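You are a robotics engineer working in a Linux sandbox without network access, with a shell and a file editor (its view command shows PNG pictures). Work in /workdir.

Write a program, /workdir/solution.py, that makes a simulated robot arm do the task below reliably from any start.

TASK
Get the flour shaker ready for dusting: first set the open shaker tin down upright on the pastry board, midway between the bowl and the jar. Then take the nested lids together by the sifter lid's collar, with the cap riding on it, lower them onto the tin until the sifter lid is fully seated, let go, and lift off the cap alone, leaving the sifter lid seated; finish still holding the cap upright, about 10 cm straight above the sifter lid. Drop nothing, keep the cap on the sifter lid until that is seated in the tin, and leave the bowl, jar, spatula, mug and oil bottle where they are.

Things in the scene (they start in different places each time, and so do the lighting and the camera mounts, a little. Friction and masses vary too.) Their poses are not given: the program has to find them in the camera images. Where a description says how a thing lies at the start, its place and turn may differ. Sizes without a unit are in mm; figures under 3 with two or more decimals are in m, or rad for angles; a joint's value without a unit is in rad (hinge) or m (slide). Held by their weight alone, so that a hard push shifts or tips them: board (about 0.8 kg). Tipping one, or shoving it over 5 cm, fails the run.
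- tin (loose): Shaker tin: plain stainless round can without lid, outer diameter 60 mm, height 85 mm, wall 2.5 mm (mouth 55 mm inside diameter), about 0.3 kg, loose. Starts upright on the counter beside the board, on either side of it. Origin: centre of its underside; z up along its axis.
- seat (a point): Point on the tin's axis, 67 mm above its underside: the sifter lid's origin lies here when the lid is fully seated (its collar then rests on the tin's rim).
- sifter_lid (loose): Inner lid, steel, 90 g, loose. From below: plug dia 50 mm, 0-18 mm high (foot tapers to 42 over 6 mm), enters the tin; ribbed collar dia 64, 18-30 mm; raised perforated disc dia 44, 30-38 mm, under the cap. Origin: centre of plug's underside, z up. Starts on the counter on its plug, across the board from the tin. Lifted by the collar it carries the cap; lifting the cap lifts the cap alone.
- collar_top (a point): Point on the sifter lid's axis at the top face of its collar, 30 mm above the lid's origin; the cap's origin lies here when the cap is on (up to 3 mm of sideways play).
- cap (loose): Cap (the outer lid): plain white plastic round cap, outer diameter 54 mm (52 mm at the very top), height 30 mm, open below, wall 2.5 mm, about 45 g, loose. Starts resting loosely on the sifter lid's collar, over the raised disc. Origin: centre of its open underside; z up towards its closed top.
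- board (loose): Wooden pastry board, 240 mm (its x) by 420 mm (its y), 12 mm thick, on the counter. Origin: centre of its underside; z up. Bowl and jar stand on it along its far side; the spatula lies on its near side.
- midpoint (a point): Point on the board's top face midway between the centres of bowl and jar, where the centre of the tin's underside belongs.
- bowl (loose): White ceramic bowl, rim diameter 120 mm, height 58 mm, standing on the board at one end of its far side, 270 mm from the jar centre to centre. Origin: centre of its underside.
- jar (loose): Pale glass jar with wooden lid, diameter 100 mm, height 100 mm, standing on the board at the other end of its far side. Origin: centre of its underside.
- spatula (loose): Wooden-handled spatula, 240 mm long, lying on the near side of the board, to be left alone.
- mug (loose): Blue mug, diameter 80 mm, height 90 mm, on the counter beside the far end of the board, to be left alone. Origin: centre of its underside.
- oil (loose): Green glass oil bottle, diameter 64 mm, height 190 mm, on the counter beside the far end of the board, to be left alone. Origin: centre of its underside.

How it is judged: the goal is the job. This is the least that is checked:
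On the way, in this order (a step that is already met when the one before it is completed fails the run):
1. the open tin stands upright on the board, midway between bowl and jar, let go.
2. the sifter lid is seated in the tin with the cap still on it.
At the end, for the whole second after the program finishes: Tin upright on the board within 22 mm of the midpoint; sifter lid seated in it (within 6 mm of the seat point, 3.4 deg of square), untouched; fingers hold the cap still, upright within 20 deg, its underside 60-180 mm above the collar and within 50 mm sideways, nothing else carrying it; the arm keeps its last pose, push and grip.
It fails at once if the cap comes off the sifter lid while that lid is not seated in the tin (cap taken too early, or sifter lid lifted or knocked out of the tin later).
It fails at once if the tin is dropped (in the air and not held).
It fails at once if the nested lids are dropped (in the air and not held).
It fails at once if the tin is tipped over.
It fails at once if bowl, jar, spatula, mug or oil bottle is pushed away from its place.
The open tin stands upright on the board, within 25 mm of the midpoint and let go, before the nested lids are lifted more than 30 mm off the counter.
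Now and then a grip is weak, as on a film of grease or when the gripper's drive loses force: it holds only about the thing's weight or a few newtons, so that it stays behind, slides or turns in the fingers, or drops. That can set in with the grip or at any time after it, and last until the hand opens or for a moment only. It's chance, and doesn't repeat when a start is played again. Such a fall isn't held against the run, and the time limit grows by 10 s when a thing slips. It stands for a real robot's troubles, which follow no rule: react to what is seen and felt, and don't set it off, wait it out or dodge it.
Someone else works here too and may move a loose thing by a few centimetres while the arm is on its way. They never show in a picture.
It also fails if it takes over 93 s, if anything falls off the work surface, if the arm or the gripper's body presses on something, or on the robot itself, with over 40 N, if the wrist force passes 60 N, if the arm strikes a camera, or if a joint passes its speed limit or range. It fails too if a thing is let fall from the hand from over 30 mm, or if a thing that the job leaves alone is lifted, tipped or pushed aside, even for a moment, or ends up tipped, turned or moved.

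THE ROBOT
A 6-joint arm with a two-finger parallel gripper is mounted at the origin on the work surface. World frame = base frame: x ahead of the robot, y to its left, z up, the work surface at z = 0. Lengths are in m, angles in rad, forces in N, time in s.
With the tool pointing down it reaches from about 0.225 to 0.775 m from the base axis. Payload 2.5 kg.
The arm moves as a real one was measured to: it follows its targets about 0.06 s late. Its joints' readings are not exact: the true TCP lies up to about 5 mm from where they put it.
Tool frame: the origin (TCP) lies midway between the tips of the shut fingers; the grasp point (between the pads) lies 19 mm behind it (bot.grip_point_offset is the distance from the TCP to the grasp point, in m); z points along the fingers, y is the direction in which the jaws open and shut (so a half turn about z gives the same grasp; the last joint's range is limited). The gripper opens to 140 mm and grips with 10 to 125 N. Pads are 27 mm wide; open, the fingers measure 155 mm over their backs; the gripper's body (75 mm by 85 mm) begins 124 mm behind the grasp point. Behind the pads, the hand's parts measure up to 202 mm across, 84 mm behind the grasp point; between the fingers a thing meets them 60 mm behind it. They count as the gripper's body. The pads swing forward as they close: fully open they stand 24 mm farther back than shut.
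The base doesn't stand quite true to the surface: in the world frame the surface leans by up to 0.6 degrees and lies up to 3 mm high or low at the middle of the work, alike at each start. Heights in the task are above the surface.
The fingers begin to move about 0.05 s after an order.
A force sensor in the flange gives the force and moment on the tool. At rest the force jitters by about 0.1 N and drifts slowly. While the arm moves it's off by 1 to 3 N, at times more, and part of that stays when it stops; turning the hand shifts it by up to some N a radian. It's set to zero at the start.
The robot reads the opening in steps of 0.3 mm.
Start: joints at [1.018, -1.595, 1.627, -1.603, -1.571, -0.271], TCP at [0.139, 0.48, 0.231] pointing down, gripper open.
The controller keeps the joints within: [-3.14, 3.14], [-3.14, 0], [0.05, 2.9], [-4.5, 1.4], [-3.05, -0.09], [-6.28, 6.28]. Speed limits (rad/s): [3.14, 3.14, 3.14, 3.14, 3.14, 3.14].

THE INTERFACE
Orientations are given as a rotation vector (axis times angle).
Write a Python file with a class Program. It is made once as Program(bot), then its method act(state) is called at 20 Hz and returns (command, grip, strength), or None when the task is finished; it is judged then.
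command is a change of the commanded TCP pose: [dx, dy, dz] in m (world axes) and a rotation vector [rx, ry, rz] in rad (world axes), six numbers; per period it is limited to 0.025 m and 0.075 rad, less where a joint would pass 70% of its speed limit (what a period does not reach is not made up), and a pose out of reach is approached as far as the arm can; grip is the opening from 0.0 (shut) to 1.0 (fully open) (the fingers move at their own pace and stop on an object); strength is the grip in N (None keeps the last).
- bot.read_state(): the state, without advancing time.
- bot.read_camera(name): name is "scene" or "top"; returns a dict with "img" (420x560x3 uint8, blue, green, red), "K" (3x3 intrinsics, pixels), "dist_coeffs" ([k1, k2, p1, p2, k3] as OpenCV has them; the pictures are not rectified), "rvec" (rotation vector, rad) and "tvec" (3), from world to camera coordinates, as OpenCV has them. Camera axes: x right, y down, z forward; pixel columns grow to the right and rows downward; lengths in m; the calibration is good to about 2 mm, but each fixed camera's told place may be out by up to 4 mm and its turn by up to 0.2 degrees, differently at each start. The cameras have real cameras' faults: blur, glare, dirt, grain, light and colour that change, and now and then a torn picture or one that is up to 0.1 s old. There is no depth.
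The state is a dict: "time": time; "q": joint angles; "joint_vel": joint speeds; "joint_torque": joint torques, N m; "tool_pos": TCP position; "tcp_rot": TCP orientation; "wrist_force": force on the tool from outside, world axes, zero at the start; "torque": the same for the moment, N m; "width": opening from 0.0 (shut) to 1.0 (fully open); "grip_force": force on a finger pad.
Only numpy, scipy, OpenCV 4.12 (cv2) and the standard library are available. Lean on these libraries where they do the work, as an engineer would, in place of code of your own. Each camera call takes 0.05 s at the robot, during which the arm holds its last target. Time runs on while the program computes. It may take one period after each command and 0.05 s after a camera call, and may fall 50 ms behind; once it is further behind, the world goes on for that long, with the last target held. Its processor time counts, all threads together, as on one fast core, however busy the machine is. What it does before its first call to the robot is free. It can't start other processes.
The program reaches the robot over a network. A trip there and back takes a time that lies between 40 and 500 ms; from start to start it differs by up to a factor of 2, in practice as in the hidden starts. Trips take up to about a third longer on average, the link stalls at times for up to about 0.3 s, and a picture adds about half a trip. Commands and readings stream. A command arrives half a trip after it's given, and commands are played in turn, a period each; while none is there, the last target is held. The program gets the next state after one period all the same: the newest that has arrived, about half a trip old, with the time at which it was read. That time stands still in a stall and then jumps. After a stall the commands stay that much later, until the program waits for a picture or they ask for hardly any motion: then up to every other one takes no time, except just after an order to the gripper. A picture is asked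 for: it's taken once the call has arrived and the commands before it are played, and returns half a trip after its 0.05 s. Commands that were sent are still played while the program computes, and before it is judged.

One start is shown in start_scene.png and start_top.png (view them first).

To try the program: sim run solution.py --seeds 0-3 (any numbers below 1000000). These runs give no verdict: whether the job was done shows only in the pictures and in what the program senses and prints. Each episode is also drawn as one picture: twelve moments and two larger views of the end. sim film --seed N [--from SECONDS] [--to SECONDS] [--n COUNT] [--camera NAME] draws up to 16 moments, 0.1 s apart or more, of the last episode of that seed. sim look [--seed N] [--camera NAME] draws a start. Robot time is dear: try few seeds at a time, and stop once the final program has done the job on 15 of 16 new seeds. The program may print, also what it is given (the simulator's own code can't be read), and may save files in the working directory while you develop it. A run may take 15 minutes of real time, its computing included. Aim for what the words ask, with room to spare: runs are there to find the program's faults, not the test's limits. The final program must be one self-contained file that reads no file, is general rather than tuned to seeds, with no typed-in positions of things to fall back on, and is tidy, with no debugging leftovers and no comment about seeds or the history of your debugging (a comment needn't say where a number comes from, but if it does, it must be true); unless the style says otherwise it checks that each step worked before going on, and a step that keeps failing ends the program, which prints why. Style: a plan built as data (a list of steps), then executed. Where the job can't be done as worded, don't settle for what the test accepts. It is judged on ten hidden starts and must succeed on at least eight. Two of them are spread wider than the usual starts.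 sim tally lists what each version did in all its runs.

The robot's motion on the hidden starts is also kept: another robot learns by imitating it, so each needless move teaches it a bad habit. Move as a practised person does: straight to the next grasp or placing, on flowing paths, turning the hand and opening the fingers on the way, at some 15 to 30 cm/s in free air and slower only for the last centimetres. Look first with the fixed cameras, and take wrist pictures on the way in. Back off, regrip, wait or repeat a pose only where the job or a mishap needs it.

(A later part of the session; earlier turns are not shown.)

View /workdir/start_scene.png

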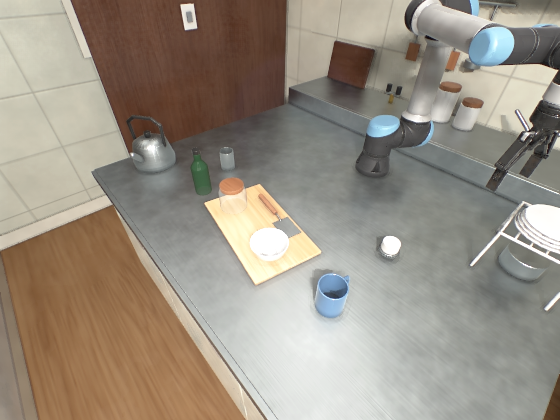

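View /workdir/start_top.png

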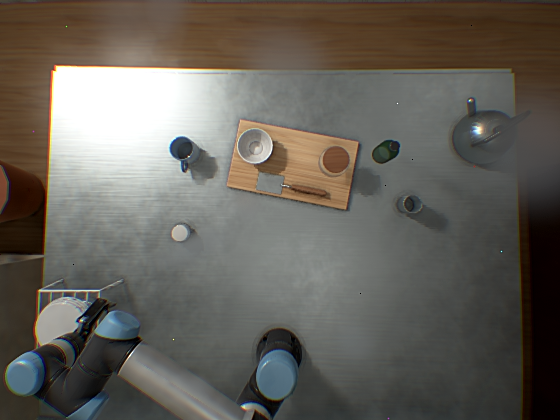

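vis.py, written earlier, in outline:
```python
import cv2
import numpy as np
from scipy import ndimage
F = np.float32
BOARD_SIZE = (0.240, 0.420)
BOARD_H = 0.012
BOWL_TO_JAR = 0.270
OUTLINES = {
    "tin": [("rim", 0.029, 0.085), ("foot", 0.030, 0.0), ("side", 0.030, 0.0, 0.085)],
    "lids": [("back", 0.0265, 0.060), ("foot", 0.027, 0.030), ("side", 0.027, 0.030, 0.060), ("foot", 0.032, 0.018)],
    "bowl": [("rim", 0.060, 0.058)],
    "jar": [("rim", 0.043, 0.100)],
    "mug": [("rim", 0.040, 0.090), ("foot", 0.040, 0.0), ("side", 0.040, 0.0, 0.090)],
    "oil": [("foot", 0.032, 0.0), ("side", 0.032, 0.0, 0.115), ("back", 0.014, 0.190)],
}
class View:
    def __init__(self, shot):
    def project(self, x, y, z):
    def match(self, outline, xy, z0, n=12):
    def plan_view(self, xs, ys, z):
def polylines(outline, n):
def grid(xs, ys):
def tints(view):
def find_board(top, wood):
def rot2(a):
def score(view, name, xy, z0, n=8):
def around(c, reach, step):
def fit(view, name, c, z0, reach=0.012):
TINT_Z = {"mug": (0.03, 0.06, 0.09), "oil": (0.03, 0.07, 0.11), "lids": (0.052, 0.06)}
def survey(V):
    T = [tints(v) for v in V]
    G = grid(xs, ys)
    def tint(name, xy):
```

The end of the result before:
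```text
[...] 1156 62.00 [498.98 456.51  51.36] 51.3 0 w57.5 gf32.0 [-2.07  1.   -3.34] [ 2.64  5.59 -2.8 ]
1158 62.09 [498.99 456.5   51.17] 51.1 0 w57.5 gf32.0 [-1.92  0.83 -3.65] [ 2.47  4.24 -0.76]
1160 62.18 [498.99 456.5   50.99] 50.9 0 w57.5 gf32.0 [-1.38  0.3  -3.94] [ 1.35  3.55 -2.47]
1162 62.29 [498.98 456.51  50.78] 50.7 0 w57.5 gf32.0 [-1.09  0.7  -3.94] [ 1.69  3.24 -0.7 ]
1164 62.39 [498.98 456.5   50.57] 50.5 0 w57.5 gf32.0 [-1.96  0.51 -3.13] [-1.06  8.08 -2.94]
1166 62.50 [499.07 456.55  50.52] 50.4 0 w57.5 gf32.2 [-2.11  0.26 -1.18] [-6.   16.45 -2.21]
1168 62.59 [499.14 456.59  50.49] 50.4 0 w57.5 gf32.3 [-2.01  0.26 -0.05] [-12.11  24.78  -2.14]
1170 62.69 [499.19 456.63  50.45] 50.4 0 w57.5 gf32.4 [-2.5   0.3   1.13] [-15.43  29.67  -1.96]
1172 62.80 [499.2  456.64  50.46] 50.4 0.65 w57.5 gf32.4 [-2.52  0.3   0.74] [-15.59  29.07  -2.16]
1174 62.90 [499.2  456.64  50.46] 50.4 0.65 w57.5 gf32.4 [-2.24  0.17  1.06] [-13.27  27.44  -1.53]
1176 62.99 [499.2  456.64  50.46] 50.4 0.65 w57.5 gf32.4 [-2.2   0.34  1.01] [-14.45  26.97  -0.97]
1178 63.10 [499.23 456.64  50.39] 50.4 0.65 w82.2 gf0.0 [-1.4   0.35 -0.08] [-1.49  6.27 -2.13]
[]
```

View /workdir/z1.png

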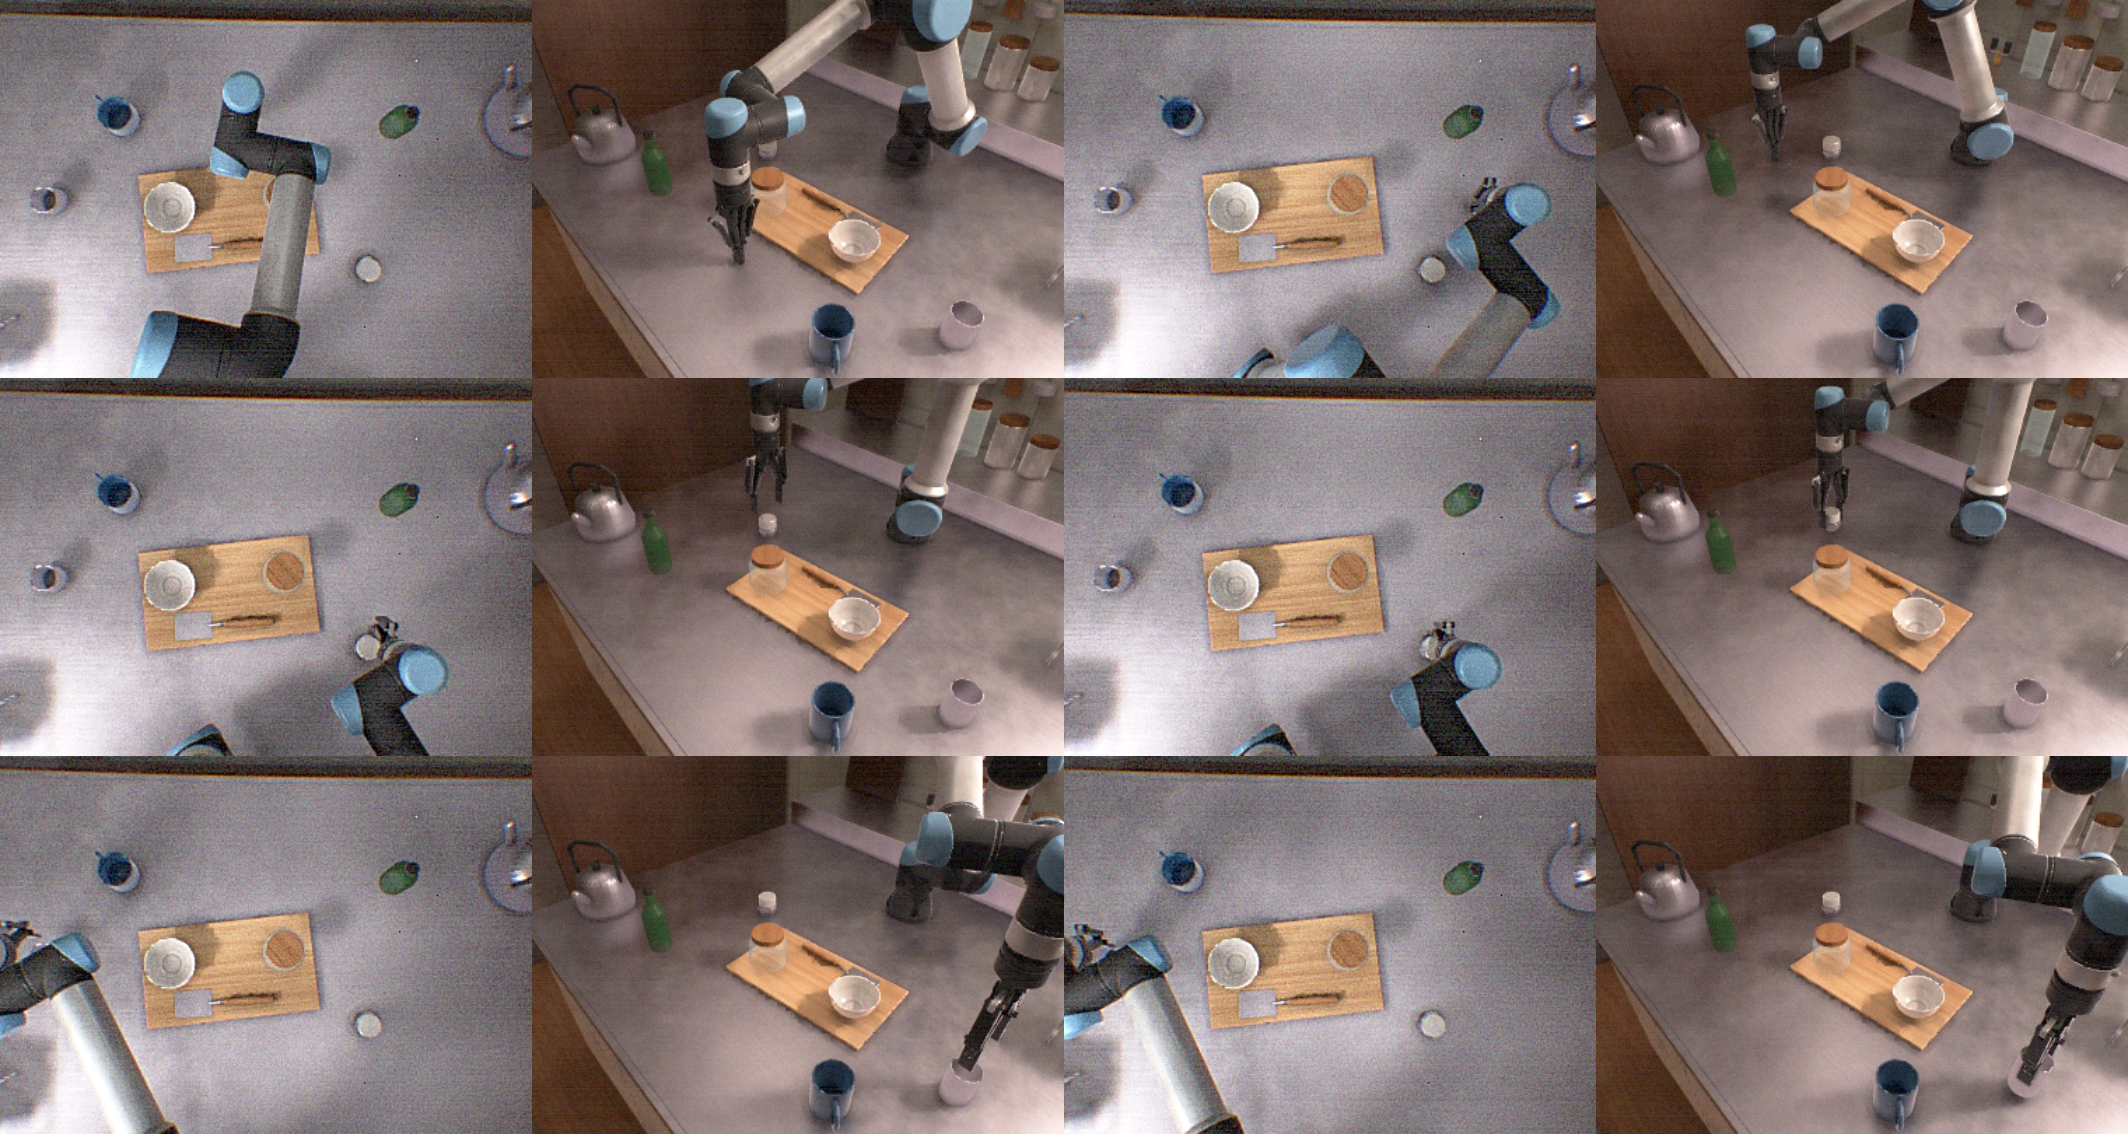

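```bash
cd /workdir; python3 - <<'E'
s=open('e1.py').read()
s=s[:s.index("        s.g=0\n")]+'''        s.g=0
        yield from s.go([.27,.2,.15],0)
        for xy in([.27,.1],[.27,-.42]):
            yield from s.go([*xy,.03]);yield from s.go([*xy,.011]); yield from s.wait(6); yield from s.touch('shut'); yield from s.go([*xy,.03])
        yield from s.go([*s.p[:2],.13]);s.g=.65;s.f=12
        n='lids';z=.018
        c=np.mean([fit(v,n,f[n],0.003)[0] for v in V],0)
        yield from s.go([*c,.13]);yield from s.go([*c,z]);yield from s.wait(4);s.g=57/140;yield from s.wait(15)
        print(s.st['width']*140,s.st['grip_force'],s.st['wrist_force'])
        for i in range(40):
            yield np.array([0,0,-.0001,0,0,0])
            if i%3==0:print(round(s.st['tool_pos'][2]*1e3,1),round(s.st['wrist_force'][2],1),round(s.st['width']*140,1),round(s.st['grip_force'],1),end=' | ')
            if s.st['wrist_force'][2]>38:break
'''
open('e2.py','w').write(s.replace('f0<1.5','f0<2.5'))
E
sim run e2.py --seeds 8-10
python3 - <<'E'
from vis import *
import pickle
d=pickle.load(open('data/s10.pkl','rb'));V=[View(d[n,0]) for n in('top','scene')]
cv2.imwrite('z1.png',np.hstack([cv2.resize(V[0].img[250:400,20:170],None,fx=5,fy=5),cv2.resize(V[1].img[170:320,410:560],None,fx=5,fy=5)]))
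E
```

View /workdir/z1.png

```text
seed 8: ran (24.13 s, 0.09 s of it while the program computed)
  peaks (forces smoothed over 0.04 s; joint_speed as a share of its limit): {'wrist_N': 36.37, 'joint_speed': 0.26}
  printed:
    {'mug': array([ 0.63, -0.33]), 'oil': array([0.675, 0.295]), 'lids': array([ 0.405, -0.355]), 'tin': array([0.44, 0.35]), 'bowl': array([0.565, 0.15 ]), 'jar': array([ 0.58, -0.12])} (array([0.54114625, 0.01535207]), np.float64(0.04408922543590131), (np.float64(0.24232311534970077), np.float64(0.42580635153844326))) -0.2818043266965227
    shut [0.27   0.1    0.0044] [((4.6), (4.1), (0.1)), ((4.5), (4.0), (0.5)), ((4.4), (3.9), (0.3)), ((4.4), (3.9), (4.0)), ((4.3), (3.9), (8.6)), ((4.3), (3.9), (12.4)), ((4.3), (3.9), (16.3)), ((4.3), (3.9), (20.8)), ((4.3), (3.9), (21.1))]
    shut [ 0.27  -0.42   0.005] [((5.2), (4.7), (0.3)), ((5.1), (4.6), (0.4)), ((5.0), (4.5), (0.8)), ((5.0), (4.5), (3.9)), ((5.0), (4.5), (6.0)), ((4.9), (4.5), (7.7)), ((4.9), (4.5), (9.7)), ((4.9), (4.5), (11.7)), ((4.9), (4.5), (11.8))]
    63.01999999999999 13.072818517684937 [ 1.36926159 -0.52633023  0.78288411]
    18.1 0.6 63.0 13.1 | 18.1 1.5 63.0 13.1 | 18.0 6.2 63.0 13.4 | 18.0 9.5 63.0 13.6 | 17.9 13.0 63.0 13.9 | 17.9 16.6 63.0 14.1 | 17.8 19.2 63.0 14.3 | 17.7 23.4 63.0 14.5 | 17.7 26.9 63.0 14.7 | 17.6 30.6 63.0 14.9 | 17.4 32.3 63.0 15.1 | 17.3 35.1 63.0 15.3 | 17.0 30.1 63.0 15.0 | 16.7 35.2 63.0 15.4 | 
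seed 9: ran (24.53 s, 0.1 s of it while the program computed)
  peaks (forces smoothed over 0.04 s; joint_speed as a share of its limit): {'wrist_N': 33.25, 'joint_speed': 0.26}
  printed:
    {'mug': array([ 0.665, -0.315]), 'oil': array([0.695, 0.29 ]), 'lids': array([ 0.44 , -0.405]), 'tin': array([0.59 , 0.405]), 'bowl': array([0.54, 0.15]), 'jar': array([ 0.59 , -0.115])} (array([0.53692308, 0.01238465]), np.float64(0.1973955001497063), (np.float64(0.24475289786691679), np.float64(0.4259642641998507))) -0.2817923267771905
    shut [0.2701 0.1    0.0043] [((4.6), (3.9), (-0.4)), ((4.4), (3.8), (-0.6)), ((4.4), (3.7), (2.0)), ((4.3), (3.7), (6.3)), ((4.3), (3.7), (10.5)), ((4.3), (3.7), (14.8)), ((4.3), (3.7), (19.1)), ((4.2), (3.7), (23.7)), ((4.2), (3.7), (27.9))]
    shut [ 0.27  -0.42   0.005] [((5.2), (4.6), (0.6)), ((5.2), (4.5), (0.3)), ((5.1), (4.4), (0.2)), ((5.0), (4.4), (2.9)), ((5.0), (4.4), (5.0)), ((4.9), (4.4), (7.1)), ((4.9), (4.4), (9.3)), ((4.9), (4.4), (10.7)), ((4.9), (4.4), (13.3))]
    63.01999999999999 12.510056644678116 [0.01719353 0.44643705 1.27973828]
    18.2 1.2 63.0 12.5 | 18.2 1.4 63.0 12.5 | 18.1 4.4 63.0 12.7 | 18.1 6.8 63.0 12.9 | 18.0 10.2 63.0 13.1 | 17.9 13.0 63.0 13.2 | 17.9 15.7 63.0 13.4 | 17.8 18.0 63.0 13.6 | 17.8 21.5 63.0 13.8 | 17.7 24.1 63.0 14.0 | 17.6 27.0 63.0 14.2 | 17.5 29.4 63.0 14.3 | 17.3 30.2 63.0 14.4 | 17.0 31.2 63.0 14.5 | 
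seed 10: ran (24.93 s, 0.1 s of it while the program computed)
  peaks (forces smoothed over 0.04 s; joint_speed as a share of its limit): {'wrist_N': 47.46, 'joint_speed': 0.26}
  printed:
    {'mug': array([ 0.665, -0.33 ]), 'oil': array([0.69 , 0.355]), 'lids': array([ 0.47, -0.32]), 'tin': array([0.475, 0.32 ]), 'bowl': array([ 0.59, -0.08]), 'jar': array([0.56 , 0.185])} (array([0.54589592, 0.04898909]), np.float64(0.10487676546092248), (np.float64(0.2430780763460963), np.float64(0.4239734549823306))) -0.2817923268592539
    shut [0.27   0.1    0.0044] [((4.6), (3.6), (1.0)), ((4.5), (3.5), (1.5)), ((4.4), (3.4), (1.1)), ((4.4), (3.4), (4.8)), ((4.3), (3.4), (10.0)), ((4.3), (3.4), (14.8)), ((4.3), (3.4), (18.8)), ((4.3), (3.4), (22.4)), ((4.2), (3.4), (27.3))]
    shut [ 0.27  -0.42   0.005] [((5.2), (4.6), (-0.9)), ((5.1), (4.5), (-0.9)), ((5.0), (4.4), (0.9)), ((5.0), (4.4), (3.4)), ((4.9), (4.4), (5.4)), ((4.9), (4.4), (7.5)), ((4.9), (4.4), (9.8)), ((4.9), (4.4), (11.9)), ((4.9), (4.4), (12.8))]
    63.01999999999999 12.408281117677689 [-0.91712957 -0.98769961  1.10483851]
    18.2 1.6 63.0 12.4 | 18.2 1.6 63.0 12.4 | 18.1 4.9 63.0 12.6 | 18.1 7.8 63.0 12.8 | 18.0 12.1 63.0 13.0 | 17.9 14.4 63.0 13.2 | 17.8 18.1 63.0 13.4 | 17.8 21.2 63.0 13.6 | 17.7 24.0 63.0 13.8 | 17.7 27.2 63.0 14.0 | 17.6 31.5 63.0 14.3 | 17.4 33.3 63.0 14.4 | 17.2 29.3 63.0 14.2 | 16.9 33.9 63.0 14.6 | 
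seed 8 drawn, picture: /workdir/pics/film_23_8.png
seed 9 drawn, picture: /workdir/pics/film_23_9.png
seed 10 drawn, picture: /workdir/pics/film_23_10.png
3 run
```

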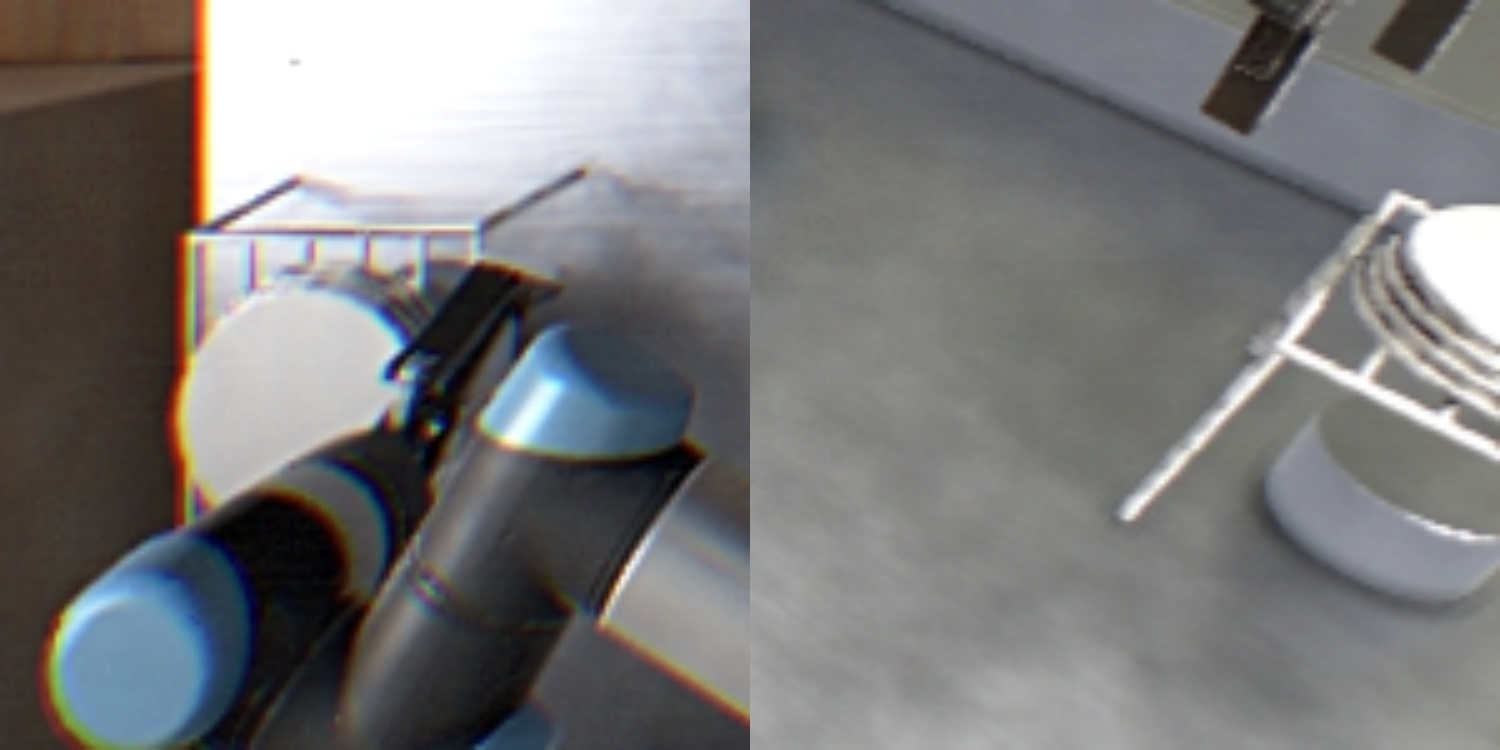

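```bash
cd /workdir; cat > solution.py <<'E'
"""Set the shaker tin on the pastry board, seat the nested lids in it and lift off the cap.

Things are found by matching their projected outlines in the two fixed cameras. The job is
the list PLAN; each step checks its result and raises Mishap when it did not work.
Units are m, rad, N and s. Heights are above the counter; "yaw" is the heading of the jaws.
"""
import itertools
from collections import Counter, namedtuple

import cv2
import numpy as np
from scipy import ndimage
from scipy.interpolate import BSpline
from scipy.spatial.transform import Rotation

Step = namedtuple("Step", "action thing")
PLAN = [
    Step("survey", "all"),
    Step("reach", "tin"),
    Step("grasp", "tin"),
    Step("carry", "tin"),
    Step("set_down", "tin"),
    Step("reach", "lids"),
    Step("grasp", "lids"),
    Step("carry", "lids"),
    Step("seat", "lids"),
    Step("grasp", "cap"),
    Step("present", "cap"),
]
MAX_TRIES = 4

# ---------------------------------------------------------------- the things

BOARD_SIZE = np.array([0.240, 0.420])
BOARD_H = 0.012
BOWL_TO_JAR = 0.270
TIN_H = 0.085
PLUG_H = 0.018
COLLAR_TOP = 0.030
CAP_LIFT = 0.100

# Outlines: (part, radius, height...). "rim" is a whole circle, "front" and "back" are its
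# halves towards and away from the camera, "side" is the two edges of a wall.
TIN = [("rim", 0.029, TIN_H), ("front", 0.030, 0.0), ("side", 0.030, 0.0, TIN_H)]
MUG = [("rim", 0.040, 0.090), ("front", 0.040, 0.0), ("side", 0.040, 0.0, 0.090)]
OIL = [("front", 0.032, 0.0), ("side", 0.032, 0.0, 0.115), ("back", 0.014, 0.190)]
BOWL = [("rim", 0.060, 0.058)]
OUTLINES = {
    "top": {"tin": TIN, "mug": MUG, "oil": OIL, "bowl": BOWL,
            "jar": [("rim", 0.043, 0.100)],
            "lids": [("rim", 0.0265, 0.060)]},
    "scene": {"tin": TIN, "mug": MUG, "oil": OIL, "bowl": BOWL,
              "jar": [("back", 0.043, 0.100), ("front", 0.043, 0.088)],
              "lids": [("back", 0.0265, 0.060), ("side", 0.027, 0.030, 0.060),
                       ("front", 0.027, 0.030)]},
}
# Heights on a thing's axis at which its colour is sampled.
COLOUR_AT = {"mug": (0.03, 0.06, 0.09), "oil": (0.03, 0.07, 0.11), "lids": (0.052, 0.060)}
# Room taken up, as upright cylinders (radius, height). The mug's wider one is for its handle.
BULK = {
    "tin": [(0.030, TIN_H)], "lids": [(0.032, 0.060)], "bowl": [(0.060, 0.058)],
    "jar": [(0.050, 0.100)], "mug": [(0.040, 0.090), (0.070, 0.078)],
    "oil": [(0.032, 0.145), (0.018, 0.190)],
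}

# hang: TCP above the thing's underside. width: the opening read while it is held.
# close: the opening ordered; on the collar it stays wider than the cap, so that a collar
# that slips away cannot leave the cap pinched. rise: how far it is lifted straight up.
Hold = namedtuple("Hold", "hang top width close rise")
HOLDS = {
    "tin": Hold(hang=0.036, top=TIN_H, width=0.059, close=0.050, rise=0.045),
    "lids": Hold(hang=0.013, top=0.060, width=0.063, close=0.057, rise=0.025),
    "cap": Hold(hang=0.003, top=0.030, width=0.053, close=0.044, rise=0.015),
}

# ---------------------------------------------------------------- the cell

PERIOD = 0.05
FULL_OPENING = 0.140
COUNTER_FELT = 0.0044   # TCP height read when the shut fingers touch the counter
COUNTER_SEEN = 0.003    # height of the counter in the cameras' frame
WORK_X = (0.22, 0.84)
WORK_Y = (-0.60, 0.60)
REACH = (0.25, 0.80)
STRENGTH = 12.0         # light enough that a thing slides in the pads before the wrist is overloaded
FAST, NEAR, SLOW = 0.28, 0.10, 0.035
ACCELERATION = 0.7
TURN_RATE = 1.1
CLEARANCE = 0.030
HOVER = 0.020
SEEN = 0.35             # least outline match that counts as a sighting


class Mishap(Exception):
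    """A step did not work; the plan goes on at `resume`, or ends if that is None."""

    def __init__(self, why, resume=None):
        super().__init__(why)
        self.resume = resume


def heading(angle):
    return np.array([np.cos(angle), np.sin(angle)])


def turned(angle):
    return np.column_stack([heading(angle), heading(angle + np.pi / 2)])


def distance(a, b):
    return np.linalg.norm(np.asarray(a) - b, axis=-1)


def grid(xs, ys):
    return np.stack(np.meshgrid(xs, ys, indexing="ij"), -1).reshape(-1, 2)


def disc(centre, radius, step):
    ticks = np.arange(-radius, radius + step / 2, step)
    points = grid(ticks, ticks)
    return centre + points[distance(points, 0) <= radius + 1e-6]


# ---------------------------------------------------------------- seeing

def polylines(outline, n):
    """An outline as curves (towards the camera, across, up), n segments to a half circle."""
    for part, radius, *z in outline:
        if part == "side":
            up = np.linspace(*z, n // 2 + 1)
            for across in (radius, -radius):
                yield np.float32([0 * up, 0 * up + across, up])
        else:
            first, last = {"rim": (0, 2), "front": (-0.5, 0.5), "back": (0.5, 1.5)}[part]
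            t = np.pi * np.linspace(first, last, int(n * (last - first)) + 1)
            yield np.float32([radius * np.cos(t), radius * np.sin(t), 0 * t + z[0]])


class View:
    """A rectified picture with its camera model and its field of edge directions."""

    def __init__(self, camera, shot):
        self.camera = camera
        K = np.asarray(shot["K"], float)
        R = cv2.Rodrigues(np.asarray(shot["rvec"], float))[0]
        t = np.asarray(shot["tvec"], float).ravel() + R[:, 2] * COUNTER_SEEN
        self.eye = np.float32(-R.T @ t)
        self.matrix = np.float32(K @ np.column_stack([R, t]))
        self.img = cv2.undistort(shot["img"], K, np.asarray(shot["dist_coeffs"], float))
        smooth = cv2.GaussianBlur(np.sqrt(np.float32(self.img) + 8), (0, 0), 0.7)
        gx, gy = cv2.Scharr(smooth, -1, 1, 0), cv2.Scharr(smooth, -1, 0, 1)
        xx, yy, xy = (cv2.transform(g, np.ones((1, 3))) for g in (gx * gx, gy * gy, gx * gy))
        tensor = cv2.GaussianBlur(cv2.merge([xx - yy, 2 * xy, xx + yy]), (0, 0), 0.6)
        grain = np.median(tensor[::4, ::4, 2])
        self.edges = tensor[..., :2] / (tensor[..., 2:] + 3 * grain + 30)

    def project(self, x, y, z):
        u, v, w = (row[0] * x + row[1] * y + (row[2] * z + row[3]) for row in self.matrix)
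        return np.float32(u / w), np.float32(v / w)

    def sample(self, image, xs, ys, z):
        """A plan view of `image` at height z."""
        x, y = np.meshgrid(xs, ys, indexing="ij")
        return cv2.remap(image, *self.project(x, y, z), cv2.INTER_LINEAR)

    def match(self, thing, places, base, n=8):
        """For each place, how well (up to 1) the picture's edges follow the thing's outline."""
        places = np.float32(places)
        towards = self.eye[:2] - places
        towards /= np.linalg.norm(towards, axis=1, keepdims=True) + 1e-6
        x, y, c, s = places[:, :1], places[:, 1:], towards[:, :1], towards[:, 1:]
        total = length = 0
        for a, b, z in polylines(OUTLINES[self.camera][thing], n):
            u, v = self.project(x + c * a - s * b, y + s * a + c * b, z + np.float32(base))
            du, dv = np.diff(u), np.diff(v)
            ds = np.hypot(du, dv) + 1e-6
            edge = cv2.remap(self.edges, u[:, 1:] - du / 2, v[:, 1:] - dv / 2, cv2.INTER_LINEAR)
            along = edge[..., 0] * (dv * dv - du * du) - edge[..., 1] * 2 * du * dv
            total = total + (along / ds).sum(1)
            length = length + ds.sum(1)
        return total / length

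    def fit(self, thing, guess, base, radius=0.012):
        """The best matching place near a guess, and its match."""
        for reach, step in ((radius, max(0.0015, radius / 20)), (0.003, 0.0004)):
            places = disc(guess, reach, step)
            match = self.match(thing, places, base, 16)
            guess = places[match.argmax()]
        return guess, float(match.max())

    def colours(self):
        """Maps of how much each pixel has a thing's colour, taking the counter as grey."""
        counter = self.sample(self.img, np.arange(*WORK_X, 0.01), np.arange(*WORK_Y, 0.01), 0.0)
        counter = counter.reshape(-1, 3) + 8.0
        counter = counter[counter.max(1) <= max(250, np.percentile(counter.max(1), 10))]
        balance = np.float32(np.median(counter / counter.mean(1, keepdims=True), 0))
        b, g, r = cv2.split(np.log((cv2.GaussianBlur(np.float32(self.img), (0, 0), 1.2) + 8) / balance))
        around = cv2.medianBlur(cv2.cvtColor(self.img, cv2.COLOR_BGR2GRAY), 41)
        brighter = np.minimum(np.minimum(b, g), r) - np.log(np.float32(around) + 8)
        return {"board": r - b,
                "mug": np.clip((b - r) / 0.5, 0, 1),
                "oil": np.clip((g - np.maximum(b, r)) / 0.25, 0, 1),
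                "lids": np.clip(brighter / 0.4, -0.5, 1)}


class World:
    """Where the things stand, as seen by both cameras."""

    STEP = 0.005

    def __init__(self, views):
        self.at, self.base = {}, {}
        colours = [view.colours() for view in views]
        self.find_board(views[0], colours[0]["board"])
        rough = self.find_things(views, colours)
        fits = {name: [view.fit(name, place, self.base[name]) for view in views]
                for name, place in rough.items()}
        # The two calibrations disagree a little; each camera is given half the difference.
        half = np.median([scene[0] - top[0] for top, scene in fits.values()], axis=0) / 2
        self.bias = {"top": -half, "scene": half}
        for name, place in rough.items():
            if self.refine(views, name, place) < SEEN:
                raise Mishap(f"cannot see the {name}", Step("survey", "all"))

    def find_board(self, top, wood):
        step = 0.003
        plan = top.sample(wood, np.arange(*WORK_X, step), np.arange(*WORK_Y, step), BOARD_H)
        mask = np.uint8(plan > np.percentile(plan, 95) / 2)
        mask = cv2.morphologyEx(mask, cv2.MORPH_OPEN, np.ones((3, 3), np.uint8))
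        blobs = cv2.findContours(mask, cv2.RETR_EXTERNAL, cv2.CHAIN_APPROX_SIMPLE)[0]
        if blobs:
            box = cv2.boxPoints(cv2.minAreaRect(max(blobs, key=cv2.contourArea)))
            box = box[:, ::-1] * step + (WORK_X[0], WORK_Y[0])
            sides = sorted((box[1] - box[0], box[2] - box[1]), key=np.linalg.norm)
            if np.abs(distance(sides, 0) - BOARD_SIZE).max() < 0.05:
                self.board, self.board_yaw = box.mean(0), np.arctan(sides[0][1] / sides[0][0])
                return
        raise Mishap("cannot see the board", Step("survey", "all"))

    def on_board(self, places):
        """Places in the board's frame, and how far outside its edge they lie."""
        local = (places - self.board) @ turned(self.board_yaw)
        return local, (np.abs(local) - BOARD_SIZE / 2).max(-1)

    def find_things(self, views, colours):
        xs, ys = np.arange(*WORK_X, self.STEP), np.arange(*WORK_Y, self.STEP)
        places = grid(xs, ys)
        local, outside = self.on_board(places)
        found = {}

        def pick(name, allowed, base, bonus=0.0):
            if not allowed.any():
                raise Mishap(f"cannot see the {name}", Step("survey", "all"))
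            total = bonus
            for view in views:
                match = np.zeros(len(places))
                match[allowed] = view.match(name, places[allowed], base)
                total = total + (match + ndimage.maximum_filter(match.reshape(len(xs), -1), 3).ravel()) / 4
            found[name], self.base[name] = places[np.where(allowed, total, -1).argmax()], base

        free = outside > 0.015
        for name, heights in COLOUR_AT.items():
            if name == "lids":
                free &= distance(places, 0) < REACH[1]
            colour = np.mean([view.sample(maps[name], xs, ys, z).ravel()
                              for view, maps in zip(views, colours) for z in heights], axis=0)
            pick(name, free & (colour > 0.4 * colour[free].max()), 0.0, colour / 2)
            free &= distance(places, found[name]) > 0.06
        pick("tin", free & (local[:, 1] * self.on_board(found["lids"])[0][1] < 0), 0.0)
        ends = (outside < -0.03) & (np.abs(local[:, 1]) > 0.08)
        pick("bowl", ends, BOARD_H)
        pick("jar", ends & (np.abs(distance(places, found["bowl"]) - BOWL_TO_JAR) < 0.02), BOARD_H)
        return found

    def refine(self, views, name, guess):
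        """Place a thing by both cameras, trusting the clearer more; returns the best match."""
        fits = [view.fit(name, guess + self.bias[view.camera], self.base[name], 0.009) for view in views]
        weights = [max(match, 0.01) ** 3 for _, match in fits]
        places = [place - self.bias[view.camera] for view, (place, _) in zip(views, fits)]
        self.at[name] = np.average(places, axis=0, weights=weights)
        return max(match for _, match in fits)

    def unmoved(self, view, name):
        """Whether one picture shows the thing where it is believed to be."""
        expected = self.at[name] + self.bias[view.camera]
        place, match = view.fit(name, expected, self.base[name], 0.05)
        return match > SEEN and distance(place, expected) < 0.007

    def track(self, views, name, radius=0.07):
        """Find a thing again near its last place; returns whether it was seen."""
        places = disc(self.at[name], radius, max(0.003, radius / 45))
        for other in self.at.keys() - {name}:
            places = places[distance(places, self.at[other]) > BULK[other][0][0] + 0.02]
        matches = [view.match(name, places + self.bias[view.camera], self.base[name]) for view in views]
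        best = np.sum(np.maximum(matches, 0) ** 2, axis=0).argmax()
        if max(match[best] for match in matches) < SEEN:
            return False
        self.refine(views, name, places[best])
        return True

    def midpoint(self):
        return (self.at["bowl"] + self.at["jar"]) / 2

    def obstacles(self, without=()):
        """Rows (x, y, radius, top). A row of discs covers the spatula's side of the board."""
        rows = [(*self.at[name], radius, self.base[name] + height)
                for name in self.at if name not in without for radius, height in BULK[name]]
        for y in np.linspace(-0.14, 0.14, 5):
            rows.append((*(self.board + turned(self.board_yaw) @ (-0.08, y)), 0.05, 0.038))
        return np.array(rows)


# ---------------------------------------------------------------- planning

def hand_shape(opening, hang=None):
    """The hand, and what it holds, as rows (offset along the jaws, radius, underside above the TCP)."""
    rows = [(0.0, 0.055, 0.140)]
    for out, radius, bottom in ((0.002, 0.015, 0.0), (0.010, 0.018, 0.040), (0.014, 0.022, 0.075)):
        rows += [(side * (opening / 2 + out), radius, bottom) for side in (-1, 1)]
    if hang is not None:
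        rows.append((0.0, 0.033, -hang))
    return np.array(rows)


def gaps(points, yaws, hand, obstacles):
    """The least gap between hand and obstacles at each pose."""
    x = points[:, :1] + np.cos(yaws)[:, None] * hand[:, 0]
    y = points[:, 1:2] + np.sin(yaws)[:, None] * hand[:, 0]
    aside = np.hypot(x[..., None] - obstacles[:, 0], y[..., None] - obstacles[:, 1])
    aside -= hand[:, 1:2] + obstacles[:, 2]
    above = (points[:, 2:] + hand[:, 2])[..., None] - obstacles[:, 3]
    return np.maximum(aside, above).min((1, 2))


def choose_grip(point, diameter, obstacles, best_yaw):
    """The yaw and opening for a grasp: clear of the neighbours, else near best_yaw and wide."""
    yaws = best_yaw + np.radians(np.arange(-90, 91, 3))
    options = []
    for room in (0.040, 0.032, 0.024):
        gap = gaps(np.tile(point, (len(yaws), 1)), yaws, hand_shape(diameter + room), obstacles)
        cost = np.maximum(0.025 - gap, 0) + 0.004 * np.abs(yaws - best_yaw) - 0.3 * room
        options.append((cost.min(), yaws[cost.argmin()], diameter + room))
    return min(options)[1:]


def blend(fraction):
    t = np.clip(fraction, 0, 1)
    return t * t * (3 - 2 * t)


def arc(start, end, hand, obstacles, leave=0.02):
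    """Poses (x, y, z, yaw) on a short, low curve that leaves upwards, clears all and arrives downwards."""
    knots = [0, 0, 0, 0, 1 / 3, 2 / 3, 1, 1, 1, 1]
    coarse, fine = (BSpline(knots, np.eye(6), 3)(np.linspace(0, 1, n)) for n in (36, 200))
    a, b = start[:3], end[:3]
    across = np.cross(b - a, (0, 0, 1))

    def poses(basis, control):
        points = basis @ control
        travelled = np.r_[0, np.cumsum(distance(points[1:], points[:-1]))]
        return np.column_stack([points, start[3] + (end[3] - start[3]) * blend(travelled / travelled[-1])])

    best = (np.inf, None)
    for lift, swing, steep in itertools.product(np.arange(0.0, 0.2, 0.02), (0, -0.12, 0.12, -0.25, 0.25), (0.6, 1.0)):
        level = max(a[2] + leave, b[2] + 0.02) + lift
        control = np.array([a, a, a + 0.25 * (b - a) + swing * across, a + 0.75 * (b - a) + swing * across, b, b])
        control[2:4, 2] = level
        control[[1, 4], 2] += steep * (level - control[[1, 4], 2])
        path = poses(coarse, control)
        steps = distance(path[1:, :3], path[:-1, :3])
        cost = steps.sum() + 0.3 * level
        if cost < best[0]:
            radius = distance(path[:, :2], 0)
            lack = np.max([CLEARANCE - gaps(path[:, :3], path[:, 3], hand, obstacles),
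                           REACH[0] - radius, radius - (REACH[1] - 0.03), 0 * radius], axis=0)
            cost += 8000 * (lack[1:] ** 2 * steps).sum() + 200 * lack.max() ** 2
            if cost < best[0]:
                best = (cost, control)
    return poses(fine, best[1])


def line(start, end):
    return np.linspace(start, end, 40)


def raised(pose, height):
    return pose + (0, 0, height, 0)


def timed(*legs):
    """One pose per period along legs (poses, top speed), from rest to rest without a stop between."""
    path = np.vstack([poses for poses, _ in legs])
    limit = np.concatenate([np.full(len(poses), speed) for poses, speed in legs])
    keep = np.r_[True, distance(path[1:], path[:-1]) > 1e-7]
    path, limit = path[keep], limit[keep]
    if len(path) < 3:
        return path[-1:]
    moves = np.diff(path, axis=0)
    ds = np.maximum(distance(moves[:, :3], 0), np.abs(moves[:, 3]) * limit[1:] / TURN_RATE)
    bend = distance(np.diff(moves[:, :3] / ds[:, None], axis=0), 0) / ds[1:]
    speed = np.r_[0, np.minimum(limit[1:-1], np.sqrt(1.5 * ACCELERATION / (bend + 1e-6))), 0]
    along = np.r_[0, np.cumsum(ds)]
    speed = np.sqrt((speed ** 2 + 2 * ACCELERATION * np.abs(along[:, None] - along)).min(1))
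    times = np.r_[0, np.cumsum(2 * ds / (speed[1:] + speed[:-1]))]
    ticks = np.interp(np.arange(0, times[-1] + 2 * PERIOD, PERIOD), times, along)
    ticks = ndimage.uniform_filter1d(ticks, 3, mode="nearest")
    return np.column_stack([np.interp(ticks, along, column) for column in path.T])


# ---------------------------------------------------------------- acting

class Program:
    def __init__(self, bot):
        cv2.setNumThreads(1)
        self.bot = bot
        self.state = bot.read_state()
        jaws = Rotation.from_rotvec(self.state["tcp_rot"]).as_matrix()[:, 1]
        self.pose = np.array([*self.position(), np.arctan2(jaws[1], jaws[0])])
        self.opening = FULL_OPENING
        self.world = None
        self.job = self.execute(PLAN)

    def act(self, state):
        self.state = state
        target = next(self.job, None)
        if target is None:
            return None
        dx, dy, dz, turn = target - self.pose
        self.pose = np.array(target)
        return [dx, dy, dz, 0.0, 0.0, turn], self.opening / FULL_OPENING, STRENGTH

    def execute(self, plan):
        """Run the steps; each is a generator of one target pose per period."""
        failures = Counter()
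        index = 0
        while index < len(plan):
            step = plan[index]
            try:
                yield from getattr(self, step.action)(step.thing)
                index += 1
            except Mishap as mishap:
                failures[step] += 1
                print(f"{self.state['time']:.1f} s, {step.action} {step.thing}: {mishap}")
                if mishap.resume is None or failures[step] >= MAX_TRIES:
                    print("Stopped: the job is not done.")
                    return
                index = plan.index(mishap.resume)
        print("Done: the sifter lid is seated and the cap is held above it.")

    # -- senses

    def position(self):
        return np.asarray(self.state["tool_pos"]) - (0, 0, COUNTER_FELT)

    def push(self):
        return self.state["wrist_force"][2]

    def holding(self, name):
        width = self.state["width"] * FULL_OPENING
        return abs(width - HOLDS[name].width) < 0.003 and self.state["grip_force"] > 0.2

    def look(self, camera):
        return View(camera, self.bot.read_camera(camera))

    # -- motions

    def wait(self, seconds, until=lambda: False):
        for _ in range(round(seconds / PERIOD)):
            if until():
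                return
            yield self.pose

    def settle(self, within=0.002):
        yield from self.wait(1.5, lambda: distance(self.position(), self.pose[:3]) < within)

    def follow(self, *legs, alarm=lambda: False):
        """Move along the legs; returns False, having braked, if the alarm went off."""
        poses = timed(*legs)
        for i, pose in enumerate(poses):
            if alarm():
                for share in (0.6, 0.25):
                    yield self.pose + share * (pose - poses[max(i - 1, 0)])
                return False
            yield pose
        return True

    def feel_down(self, depth, free):
        """Creep down until the wrist feels support; returns whether it did.

        The target leads the last reading by so little that a late reading cannot build up force.
        """
        lowest = self.pose[2] - depth
        for _ in range(200):
            if self.push() - free > 4.0:
                return True
            lead = self.position()[2] - self.pose[2]
            if self.position()[2] < lowest:
                break
            yield raised(self.pose, -np.clip(0.0013 - lead, 0, 0.0003))
        return False

    def move_fingers(self, opening, speed=0.11):
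        for self.opening in np.linspace(self.opening, opening, int(abs(opening - self.opening) / speed / PERIOD) + 2)[1:]:
            yield self.pose

    def let_go(self, name):
        width = HOLDS[name].width
        self.opening = width + 0.026
        yield from self.wait(1.5, lambda: self.state["width"] * FULL_OPENING > width + 0.004)

    # -- steps

    def survey(self, _):
        self.world = World([self.look("top"), self.look("scene")])
        yield self.pose

    def grasp_pose(self, name):
        """Where to take a thing that stands free; sets the opening to suit."""
        world, hold = self.world, HOLDS[name]
        point = np.array([*world.at[name], world.base[name] + hold.hang])
        yaw, self.room = choose_grip(point, hold.width, world.obstacles({name}), world.board_yaw)
        return np.array([*point, yaw])

    def reach(self, name):
        """Bring the open hand just above a thing, and see that it is still there."""
        world, hold = self.world, HOLDS[name]
        self.goal = self.grasp_pose(name)
        hover = raised(self.goal, hold.top - hold.hang + HOVER)
        clear = raised(self.pose, max(self.rise_to - self.pose[2], 0))
        self.opening = self.room
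        path = arc(clear, hover, hand_shape(self.room), world.obstacles(), leave=0.02 * (clear[2] > self.pose[2]))
        yield from self.follow((line(self.pose, clear), FAST), (path, FAST))
        scene = self.look("scene")
        names = [name, "bowl", "jar"] + ["tin"] * (name == "lids")
        doubtful = [other for other in names if not world.unmoved(scene, other)]
        if doubtful:
            views = [self.look("top"), scene]
            for other in doubtful:
                was = world.at[other]
                seen = world.track(views, other)
                print("doubt", other, seen, ((world.at[other] - was) * 1000).round(1))
            self.goal = self.grasp_pose(name)

    rise_to = 0.0

    def grasp(self, name):
        hold = HOLDS[name]
        if name == "cap":
            self.goal = np.array([*self.pose[:2], self.lid_base + COLLAR_TOP + hold.hang, self.pose[3]])
            yield from self.follow((line(self.pose, self.goal), NEAR))
        else:
            self.opening = self.room
            over = np.array([*self.goal[:2], self.pose[2], self.goal[3]])
            free = self.push()
            t = np.linspace(0, 1, 60)[:, None]
            mouth = raised(over, -HOVER / 2)
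            swoop = (1 - t) ** 2 * self.pose + 2 * t * (1 - t) * over + t ** 2 * mouth
            yield from self.follow((swoop, NEAR), (line(mouth, self.goal), NEAR), alarm=lambda: self.push() - free > 12)
        yield from self.move_fingers(hold.close)
        yield from self.wait(1.0, lambda: self.holding(name) and self.state["grip_force"] > 0.6 * STRENGTH)
        if not self.holding(name):
            raise Mishap("no grip")

    def carry(self, name):
        world, hold = self.world, HOLDS[name]
        if name == "tin":
            goal = np.array([*world.midpoint(), BOARD_H + hold.hang + 0.002, world.board_yaw])
            above = raised(goal, 0.025)
        else:
            goal = above = np.array([*world.at["tin"], BOARD_H + TIN_H + HOVER + hold.hang, world.board_yaw])
        clear = raised(self.pose, hold.rise)
        path = arc(clear, above, hand_shape(hold.width, hold.hang), world.obstacles({name}))
        ok = yield from self.follow((line(self.pose, clear), NEAR), (path, FAST), (line(above, goal), NEAR / 2),
                                    alarm=lambda: not self.holding(name))
        if not ok:
            yield from self.wait(0.5)
            self.look("top"), self.look("scene")
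            raise Mishap("lost")
        yield from self.settle(0.001)

    def set_down(self, name):
        ok = yield from self.feel_down(0.008, self.push())
        print("down", ok, self.position(), self.push())
        if not ok:
            raise Mishap("no contact")
        self.world.at[name], self.world.base[name] = self.pose[:2], BOARD_H
        self.rise_to = BOARD_H + TIN_H + 0.005
        yield from self.let_go(name)

    def seat(self, name):
        world, hold = self.world, HOLDS[name]
        scene = self.look("scene")
        bias = world.bias["scene"]
        tin, tin_match = scene.fit("tin", world.at["tin"] + bias, BOARD_H, 0.05)
        lid, lid_match = scene.fit("lids", self.pose[:2] + bias, self.pose[2] - hold.hang)
        R = turned(self.pose[3])
        print("seat tin", ((tin - bias - self.pose[:2]) @ R * 1e3).round(1), round(tin_match, 2), "lid", ((lid - bias - self.pose[:2]) @ R * 1e3).round(1), round(lid_match, 2))
        shift = (tin - lid) @ R
        shift = R @ (0, shift[1] * 0.7)
        free = self.push()
        mouth = self.pose + (*shift, -HOVER + 0.003, 0)
        seated = raised(mouth, -0.003 - PLUG_H + 0.002)
        ok = yield from self.follow((line(self.pose, mouth), NEAR), (line(mouth, seated), SLOW), alarm=lambda: self.push() - free > 6)
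        if ok:
            ok = yield from self.feel_down(0.008, free)
        self.lid_base = self.position()[2] - hold.hang
        print("seated", ok, self.lid_base, self.state["wrist_force"])
        if not ok:
            raise Mishap("not seated")
        yield from self.let_go(name)

    def present(self, name):
        hold = HOLDS[name]
        clear = raised(self.pose, hold.rise)
        yield from self.follow((line(self.pose, clear), NEAR / 2), (line(clear, raised(self.pose, CAP_LIFT)), 0.2))
        yield from self.settle()
        yield from self.wait(0.3)
        if not self.holding(name):
            raise Mishap("lost")
E
cat > devtail.py <<'E'

import pickle as _pk, os as _os
_Base = Program
class _Bot:
    def __init__(s, bot, owner): s.b, s.o = bot, owner
    def read_state(s): return s.b.read_state()
    def read_camera(s, n):
        r = s.b.read_camera(n); s.o.pics.append((n, r, len(s.o.log), s.o.stepname)); return r
class Program(_Base):
    def __init__(s, bot):
        s.log, s.pics, s.stepname, s.raw = [], [], '', bot
        for a in {p.action for p in PLAN}:
            def wrap(a=a, f=getattr(s, a)):
                def g(t):
                    s.stepname = a + ' ' + t
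                    return (yield from f(t))
                return g
            setattr(s, a, wrap())
        super().__init__(_Bot(bot, s))
    def dump(s):
        w = s.world
        _pk.dump((s.log, s.pics, w and dict(w.__dict__)), open('/workdir/logs/last.pkl', 'wb'))
    def act(s, st):
        r = super().act(st)
        s.log.append((st, s.pose.copy(), s.opening, s.stepname))
        with open('/workdir/logs/last.txt', 'a') as f:
            f.write('%d %.2f %s cmd %.1f %.1f %.1f %.0f pos %.1f %.1f %.1f o%.0f w%.1f g%.1f F %.1f %.1f %.1f M %.2f %.2f\n' % (len(s.log)-1, st['time'], s.stepname, *(s.pose[:3]*1e3), np.degrees(s.pose[3]), *(s.position()*1e3), s.opening*1e3, st['width']*140, st['grip_force'], *st['wrist_force'], *st['torque'][:2]))
        if r is None:
            for n in ('top', 'scene'): s.pics.append((n, s.raw.read_camera(n), len(s.log), 'end'))
            s.dump()
        elif len(s.pics) != getattr(s, 'np', 0):
            s.np = len(s.pics); _pk.dump(([], s.pics, None), open('/workdir/logs/last.pkl', 'wb'))
        return r
E
cat > go.sh <<'E'
mkdir -p logs; cat solution.py devtail.py > dev.py
for s in "$@"; do rm -f logs/last.*; sim run dev.py --seeds $s | grep -v '^1 run' | sed 's/(forces smoothed.*limit)//'; mv logs/last.pkl logs/$s.pkl; mv logs/last.txt logs/$s.txt; done
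E
bash go.sh 0 12
```

```text
seed 0: ran (22.27 s)
  peaks : {'wrist_N': 9.97, 'joint_speed': 0.19}
  printed:
    doubt tin True [-4.2 -0.5]
    down True [ 0.6587705  -0.12166587  0.04730001] 0.6728991182193407
    seat tin [0.2 2.9] 0.39 lid [0.1 1.8] 0.69
    seated True 0.07837382802196843 [-1.25097695 -0.0872865   3.21326521]
    Done: the sifter lid is seated and the cap is held above it.
seed 0 drawn, picture: /workdir/pics/film_24_0.png
seed 12: ran (25.69 s)
  peaks : {'wrist_N': 12.75, 'joint_speed': 0.21}
  printed:
    doubt tin True [ 0.2 -1.2]
    down True [0.6043874  0.07421124 0.04772052] 2.1461293376845867
    doubt lids True [ 1.2 -0.6]
    seat tin [1.  2.7] 0.65 lid [-0.3  3.9] 0.64
    seated True 0.07868021105995374 [-2.36552119  0.98155645  5.08040619]
    Done: the sifter lid is seated and the cap is held above it.
seed 12 drawn, picture: /workdir/pics/film_25_12.png
```

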